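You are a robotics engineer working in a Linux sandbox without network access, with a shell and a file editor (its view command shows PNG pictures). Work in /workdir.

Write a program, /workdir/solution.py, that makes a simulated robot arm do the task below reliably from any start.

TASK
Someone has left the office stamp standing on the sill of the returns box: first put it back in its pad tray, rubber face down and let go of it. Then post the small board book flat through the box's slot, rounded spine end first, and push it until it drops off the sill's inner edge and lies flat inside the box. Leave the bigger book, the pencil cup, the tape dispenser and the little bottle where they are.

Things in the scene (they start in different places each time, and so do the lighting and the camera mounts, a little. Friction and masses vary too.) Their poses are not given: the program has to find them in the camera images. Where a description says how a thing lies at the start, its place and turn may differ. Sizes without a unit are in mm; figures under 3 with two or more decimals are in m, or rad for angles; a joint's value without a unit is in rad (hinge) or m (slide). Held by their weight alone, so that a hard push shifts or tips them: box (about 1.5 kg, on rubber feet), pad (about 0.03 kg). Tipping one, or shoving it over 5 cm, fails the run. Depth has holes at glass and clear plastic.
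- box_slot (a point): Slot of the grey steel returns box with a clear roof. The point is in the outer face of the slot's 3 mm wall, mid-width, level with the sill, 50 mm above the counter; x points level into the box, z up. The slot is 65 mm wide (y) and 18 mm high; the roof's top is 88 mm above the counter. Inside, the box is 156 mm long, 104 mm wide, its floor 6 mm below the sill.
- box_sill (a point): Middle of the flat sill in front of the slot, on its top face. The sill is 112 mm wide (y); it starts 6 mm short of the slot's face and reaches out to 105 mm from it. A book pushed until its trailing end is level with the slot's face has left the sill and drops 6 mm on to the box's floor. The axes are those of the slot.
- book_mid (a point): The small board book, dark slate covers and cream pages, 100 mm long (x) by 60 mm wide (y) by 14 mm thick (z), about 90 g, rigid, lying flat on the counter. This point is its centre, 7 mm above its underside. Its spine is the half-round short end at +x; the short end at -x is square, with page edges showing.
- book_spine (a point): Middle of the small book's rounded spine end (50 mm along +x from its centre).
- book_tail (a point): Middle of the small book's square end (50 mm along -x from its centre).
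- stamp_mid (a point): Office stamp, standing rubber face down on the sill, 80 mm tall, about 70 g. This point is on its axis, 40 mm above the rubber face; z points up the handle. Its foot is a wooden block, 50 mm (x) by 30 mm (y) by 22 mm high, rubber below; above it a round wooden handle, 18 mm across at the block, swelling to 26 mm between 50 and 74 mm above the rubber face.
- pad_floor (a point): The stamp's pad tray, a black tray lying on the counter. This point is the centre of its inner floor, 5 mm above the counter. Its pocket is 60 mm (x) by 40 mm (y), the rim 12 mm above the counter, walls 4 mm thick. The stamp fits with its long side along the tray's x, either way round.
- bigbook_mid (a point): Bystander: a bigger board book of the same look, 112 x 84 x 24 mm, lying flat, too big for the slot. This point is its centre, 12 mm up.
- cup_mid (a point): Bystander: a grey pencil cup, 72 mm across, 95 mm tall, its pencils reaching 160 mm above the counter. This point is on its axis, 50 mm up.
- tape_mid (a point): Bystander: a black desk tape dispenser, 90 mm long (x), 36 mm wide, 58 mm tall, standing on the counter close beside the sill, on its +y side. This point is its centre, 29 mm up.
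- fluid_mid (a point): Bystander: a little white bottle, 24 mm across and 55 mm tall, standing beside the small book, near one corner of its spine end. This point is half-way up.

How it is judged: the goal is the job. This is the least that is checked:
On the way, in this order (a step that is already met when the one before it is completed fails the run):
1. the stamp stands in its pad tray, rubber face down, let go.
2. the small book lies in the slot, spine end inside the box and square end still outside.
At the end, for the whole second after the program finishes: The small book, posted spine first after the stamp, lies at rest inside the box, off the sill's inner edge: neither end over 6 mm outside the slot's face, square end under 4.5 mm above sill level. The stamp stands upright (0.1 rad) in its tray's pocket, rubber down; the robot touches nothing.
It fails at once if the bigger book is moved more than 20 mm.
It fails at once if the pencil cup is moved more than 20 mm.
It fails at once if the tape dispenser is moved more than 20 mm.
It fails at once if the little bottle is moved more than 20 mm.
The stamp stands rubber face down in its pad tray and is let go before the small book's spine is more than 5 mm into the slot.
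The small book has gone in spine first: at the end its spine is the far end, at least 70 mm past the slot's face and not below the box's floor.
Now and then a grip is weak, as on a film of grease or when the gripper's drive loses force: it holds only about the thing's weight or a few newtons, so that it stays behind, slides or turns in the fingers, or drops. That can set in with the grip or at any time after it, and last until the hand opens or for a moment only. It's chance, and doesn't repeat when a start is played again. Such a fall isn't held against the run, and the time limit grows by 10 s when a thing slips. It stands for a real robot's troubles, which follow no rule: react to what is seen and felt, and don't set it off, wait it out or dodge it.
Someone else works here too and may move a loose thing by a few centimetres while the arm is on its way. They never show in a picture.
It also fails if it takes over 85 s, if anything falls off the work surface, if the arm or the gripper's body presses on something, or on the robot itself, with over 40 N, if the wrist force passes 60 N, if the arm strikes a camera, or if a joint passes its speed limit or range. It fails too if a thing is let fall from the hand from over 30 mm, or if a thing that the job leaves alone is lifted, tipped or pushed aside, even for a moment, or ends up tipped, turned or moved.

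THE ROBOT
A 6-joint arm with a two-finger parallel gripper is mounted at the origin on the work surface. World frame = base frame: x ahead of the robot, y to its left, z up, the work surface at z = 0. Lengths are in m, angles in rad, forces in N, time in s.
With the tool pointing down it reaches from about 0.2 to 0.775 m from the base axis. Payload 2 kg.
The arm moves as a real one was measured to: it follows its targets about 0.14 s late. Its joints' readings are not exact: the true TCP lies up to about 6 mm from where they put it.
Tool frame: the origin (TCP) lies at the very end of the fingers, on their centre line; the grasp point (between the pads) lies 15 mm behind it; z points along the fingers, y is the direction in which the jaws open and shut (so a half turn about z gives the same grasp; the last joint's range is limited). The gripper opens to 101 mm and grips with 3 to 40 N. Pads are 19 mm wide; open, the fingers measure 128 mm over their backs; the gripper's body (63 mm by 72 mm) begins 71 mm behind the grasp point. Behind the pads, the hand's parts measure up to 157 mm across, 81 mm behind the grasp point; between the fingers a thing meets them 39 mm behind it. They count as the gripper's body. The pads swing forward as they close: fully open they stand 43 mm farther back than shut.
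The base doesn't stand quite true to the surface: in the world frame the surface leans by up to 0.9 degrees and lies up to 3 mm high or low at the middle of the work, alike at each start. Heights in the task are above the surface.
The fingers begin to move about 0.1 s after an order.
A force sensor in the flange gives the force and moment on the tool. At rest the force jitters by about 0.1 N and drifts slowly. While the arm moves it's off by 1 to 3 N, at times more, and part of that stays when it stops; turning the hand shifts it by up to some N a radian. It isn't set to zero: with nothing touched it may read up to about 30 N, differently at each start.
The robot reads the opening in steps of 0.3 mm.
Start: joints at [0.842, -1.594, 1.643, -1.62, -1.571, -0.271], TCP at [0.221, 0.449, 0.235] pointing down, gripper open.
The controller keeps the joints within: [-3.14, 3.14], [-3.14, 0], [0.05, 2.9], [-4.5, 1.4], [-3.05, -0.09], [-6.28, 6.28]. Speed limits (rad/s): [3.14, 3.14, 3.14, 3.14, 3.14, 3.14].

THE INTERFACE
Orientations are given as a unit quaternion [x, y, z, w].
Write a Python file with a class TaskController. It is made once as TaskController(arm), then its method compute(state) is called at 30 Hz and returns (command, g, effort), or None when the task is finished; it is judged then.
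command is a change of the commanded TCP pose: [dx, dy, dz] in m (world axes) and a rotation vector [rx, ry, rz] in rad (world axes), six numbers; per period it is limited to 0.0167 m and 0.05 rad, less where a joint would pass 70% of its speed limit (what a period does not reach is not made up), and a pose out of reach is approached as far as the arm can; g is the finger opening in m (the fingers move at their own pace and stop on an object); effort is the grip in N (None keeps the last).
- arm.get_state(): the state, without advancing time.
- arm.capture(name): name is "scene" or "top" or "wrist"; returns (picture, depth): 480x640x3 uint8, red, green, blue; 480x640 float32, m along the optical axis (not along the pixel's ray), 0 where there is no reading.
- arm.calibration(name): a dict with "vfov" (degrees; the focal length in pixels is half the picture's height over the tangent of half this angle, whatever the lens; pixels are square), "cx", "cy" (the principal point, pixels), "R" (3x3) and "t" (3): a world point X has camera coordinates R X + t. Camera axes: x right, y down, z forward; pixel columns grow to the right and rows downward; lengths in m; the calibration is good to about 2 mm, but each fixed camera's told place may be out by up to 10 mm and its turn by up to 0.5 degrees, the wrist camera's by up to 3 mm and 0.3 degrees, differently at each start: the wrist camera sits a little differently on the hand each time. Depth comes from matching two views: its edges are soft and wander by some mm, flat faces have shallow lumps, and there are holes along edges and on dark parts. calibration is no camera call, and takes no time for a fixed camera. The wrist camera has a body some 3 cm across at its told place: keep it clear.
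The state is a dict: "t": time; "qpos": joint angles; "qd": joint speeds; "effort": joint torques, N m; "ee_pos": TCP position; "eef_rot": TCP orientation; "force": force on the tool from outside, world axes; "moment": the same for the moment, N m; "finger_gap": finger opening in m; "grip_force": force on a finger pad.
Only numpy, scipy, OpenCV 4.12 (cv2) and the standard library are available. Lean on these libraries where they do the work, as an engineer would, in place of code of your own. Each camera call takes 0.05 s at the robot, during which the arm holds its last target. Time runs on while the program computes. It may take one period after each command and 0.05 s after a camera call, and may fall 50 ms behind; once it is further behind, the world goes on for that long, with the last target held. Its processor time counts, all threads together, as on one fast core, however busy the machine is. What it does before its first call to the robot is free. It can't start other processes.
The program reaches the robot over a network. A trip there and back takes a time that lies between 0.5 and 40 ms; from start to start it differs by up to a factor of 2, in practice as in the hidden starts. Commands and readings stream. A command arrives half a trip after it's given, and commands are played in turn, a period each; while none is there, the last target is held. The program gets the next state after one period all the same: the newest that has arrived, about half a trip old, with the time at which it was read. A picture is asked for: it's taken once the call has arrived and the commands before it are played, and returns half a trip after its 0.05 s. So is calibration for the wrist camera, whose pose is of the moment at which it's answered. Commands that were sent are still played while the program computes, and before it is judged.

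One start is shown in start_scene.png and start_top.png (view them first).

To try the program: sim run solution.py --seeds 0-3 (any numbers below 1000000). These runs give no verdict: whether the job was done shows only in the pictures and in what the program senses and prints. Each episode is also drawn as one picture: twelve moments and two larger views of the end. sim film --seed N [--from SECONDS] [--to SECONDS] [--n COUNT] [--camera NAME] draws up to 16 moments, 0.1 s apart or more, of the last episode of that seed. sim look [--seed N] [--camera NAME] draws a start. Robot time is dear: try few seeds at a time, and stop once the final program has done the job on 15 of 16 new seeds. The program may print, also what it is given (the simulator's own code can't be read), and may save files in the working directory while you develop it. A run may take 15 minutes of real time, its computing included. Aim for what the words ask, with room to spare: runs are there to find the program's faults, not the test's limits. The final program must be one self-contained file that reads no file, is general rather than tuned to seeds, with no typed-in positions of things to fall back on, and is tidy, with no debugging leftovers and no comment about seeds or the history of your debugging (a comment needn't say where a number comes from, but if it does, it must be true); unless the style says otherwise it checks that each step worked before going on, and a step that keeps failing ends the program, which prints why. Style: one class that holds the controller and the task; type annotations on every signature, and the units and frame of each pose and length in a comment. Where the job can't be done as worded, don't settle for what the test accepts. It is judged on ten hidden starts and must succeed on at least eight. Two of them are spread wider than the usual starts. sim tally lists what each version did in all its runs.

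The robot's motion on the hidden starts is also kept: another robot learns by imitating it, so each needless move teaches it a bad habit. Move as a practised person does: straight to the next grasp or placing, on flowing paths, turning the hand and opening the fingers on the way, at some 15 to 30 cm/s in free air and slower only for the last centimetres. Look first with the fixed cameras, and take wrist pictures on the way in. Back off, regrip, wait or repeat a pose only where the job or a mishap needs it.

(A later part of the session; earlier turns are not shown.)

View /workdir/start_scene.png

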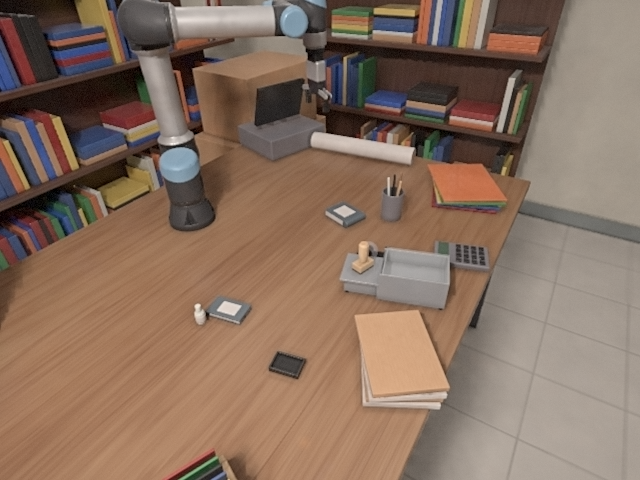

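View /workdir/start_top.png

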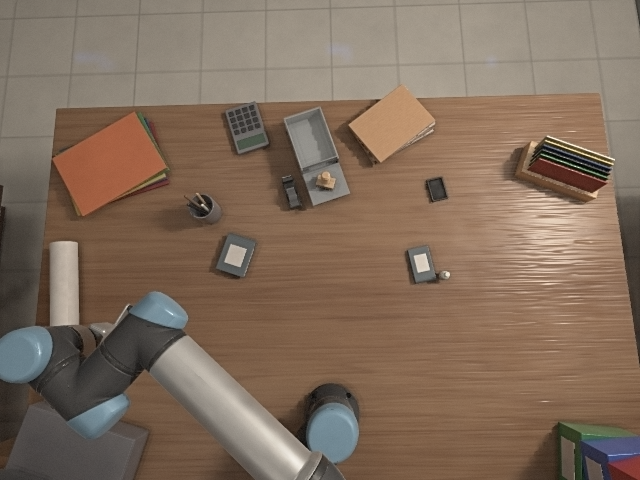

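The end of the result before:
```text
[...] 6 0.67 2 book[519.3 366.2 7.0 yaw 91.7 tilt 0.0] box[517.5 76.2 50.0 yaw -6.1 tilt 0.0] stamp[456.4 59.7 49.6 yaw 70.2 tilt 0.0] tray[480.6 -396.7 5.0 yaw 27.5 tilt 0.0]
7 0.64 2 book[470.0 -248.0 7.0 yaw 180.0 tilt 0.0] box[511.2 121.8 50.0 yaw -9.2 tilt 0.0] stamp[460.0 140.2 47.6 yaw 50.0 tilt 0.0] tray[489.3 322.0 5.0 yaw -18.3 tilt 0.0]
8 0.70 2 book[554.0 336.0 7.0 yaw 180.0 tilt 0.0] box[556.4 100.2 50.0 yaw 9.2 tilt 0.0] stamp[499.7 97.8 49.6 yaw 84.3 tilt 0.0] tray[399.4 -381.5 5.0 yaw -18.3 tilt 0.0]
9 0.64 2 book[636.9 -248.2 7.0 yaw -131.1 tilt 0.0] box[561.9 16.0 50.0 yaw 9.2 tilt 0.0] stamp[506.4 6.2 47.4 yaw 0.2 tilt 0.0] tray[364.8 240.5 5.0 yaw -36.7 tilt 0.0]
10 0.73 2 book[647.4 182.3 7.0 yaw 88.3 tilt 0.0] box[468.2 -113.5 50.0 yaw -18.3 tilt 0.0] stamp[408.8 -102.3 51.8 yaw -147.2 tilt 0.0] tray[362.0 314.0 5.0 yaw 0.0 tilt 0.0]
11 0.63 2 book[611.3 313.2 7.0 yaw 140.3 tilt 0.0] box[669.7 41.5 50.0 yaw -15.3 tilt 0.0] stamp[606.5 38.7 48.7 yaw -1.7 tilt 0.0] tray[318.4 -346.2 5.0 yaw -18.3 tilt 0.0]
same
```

```bash
cd /workdir && md5sum solution.py && sim run solution.py --seeds 12-15
```

```text
d5decdf78829f104bada624c53483b35  solution.py
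seed 12: ran (17.17 s, 0.1 s of it while the program computed)
  peaks (forces smoothed over 0.04 s; joint_speed as a share of its limit): {'wrist_N': 3.61, 'joint_speed': 0.52}
  printed:
    Done: the stamp is in its tray and the book is in the box.
seed 13: ran (19.7 s, 0.06 s of it while the program computed)
  peaks (forces smoothed over 0.04 s; joint_speed as a share of its limit): {'wrist_N': 3.46, 'joint_speed': 0.2}; upsets: ['pad was moved 32 mm at 4.6 s']
  printed:
    Done: the stamp is in its tray and the book is in the box.
seed 14: ran (18.91 s, 0.09 s of it while the program computed)
  peaks (forces smoothed over 0.04 s; joint_speed as a share of its limit): {'wrist_N': 3.8, 'joint_speed': 0.35}
  printed:
    Done: the stamp is in its tray and the book is in the box.
seed 15: ran (18.55 s, 0.15 s of it while the program computed)
  peaks (forces smoothed over 0.04 s; joint_speed as a share of its limit): {'wrist_N': 4.72, 'joint_speed': 0.64}
  printed:
    Done: the stamp is in its tray and the book is in the box.
seed 12 drawn, picture: /workdir/pics/film_38_12.png
seed 13 drawn, picture: /workdir/pics/film_38_13.png
seed 14 drawn, picture: /workdir/pics/film_38_14.png
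seed 15 drawn, picture: /workdir/pics/film_38_15.png
4 run
```

View /workdir/pics/film_38_12.png

View /workdir/pics/film_38_13.png

View /workdir/pics/film_38_14.png

View /workdir/pics/film_38_15.png

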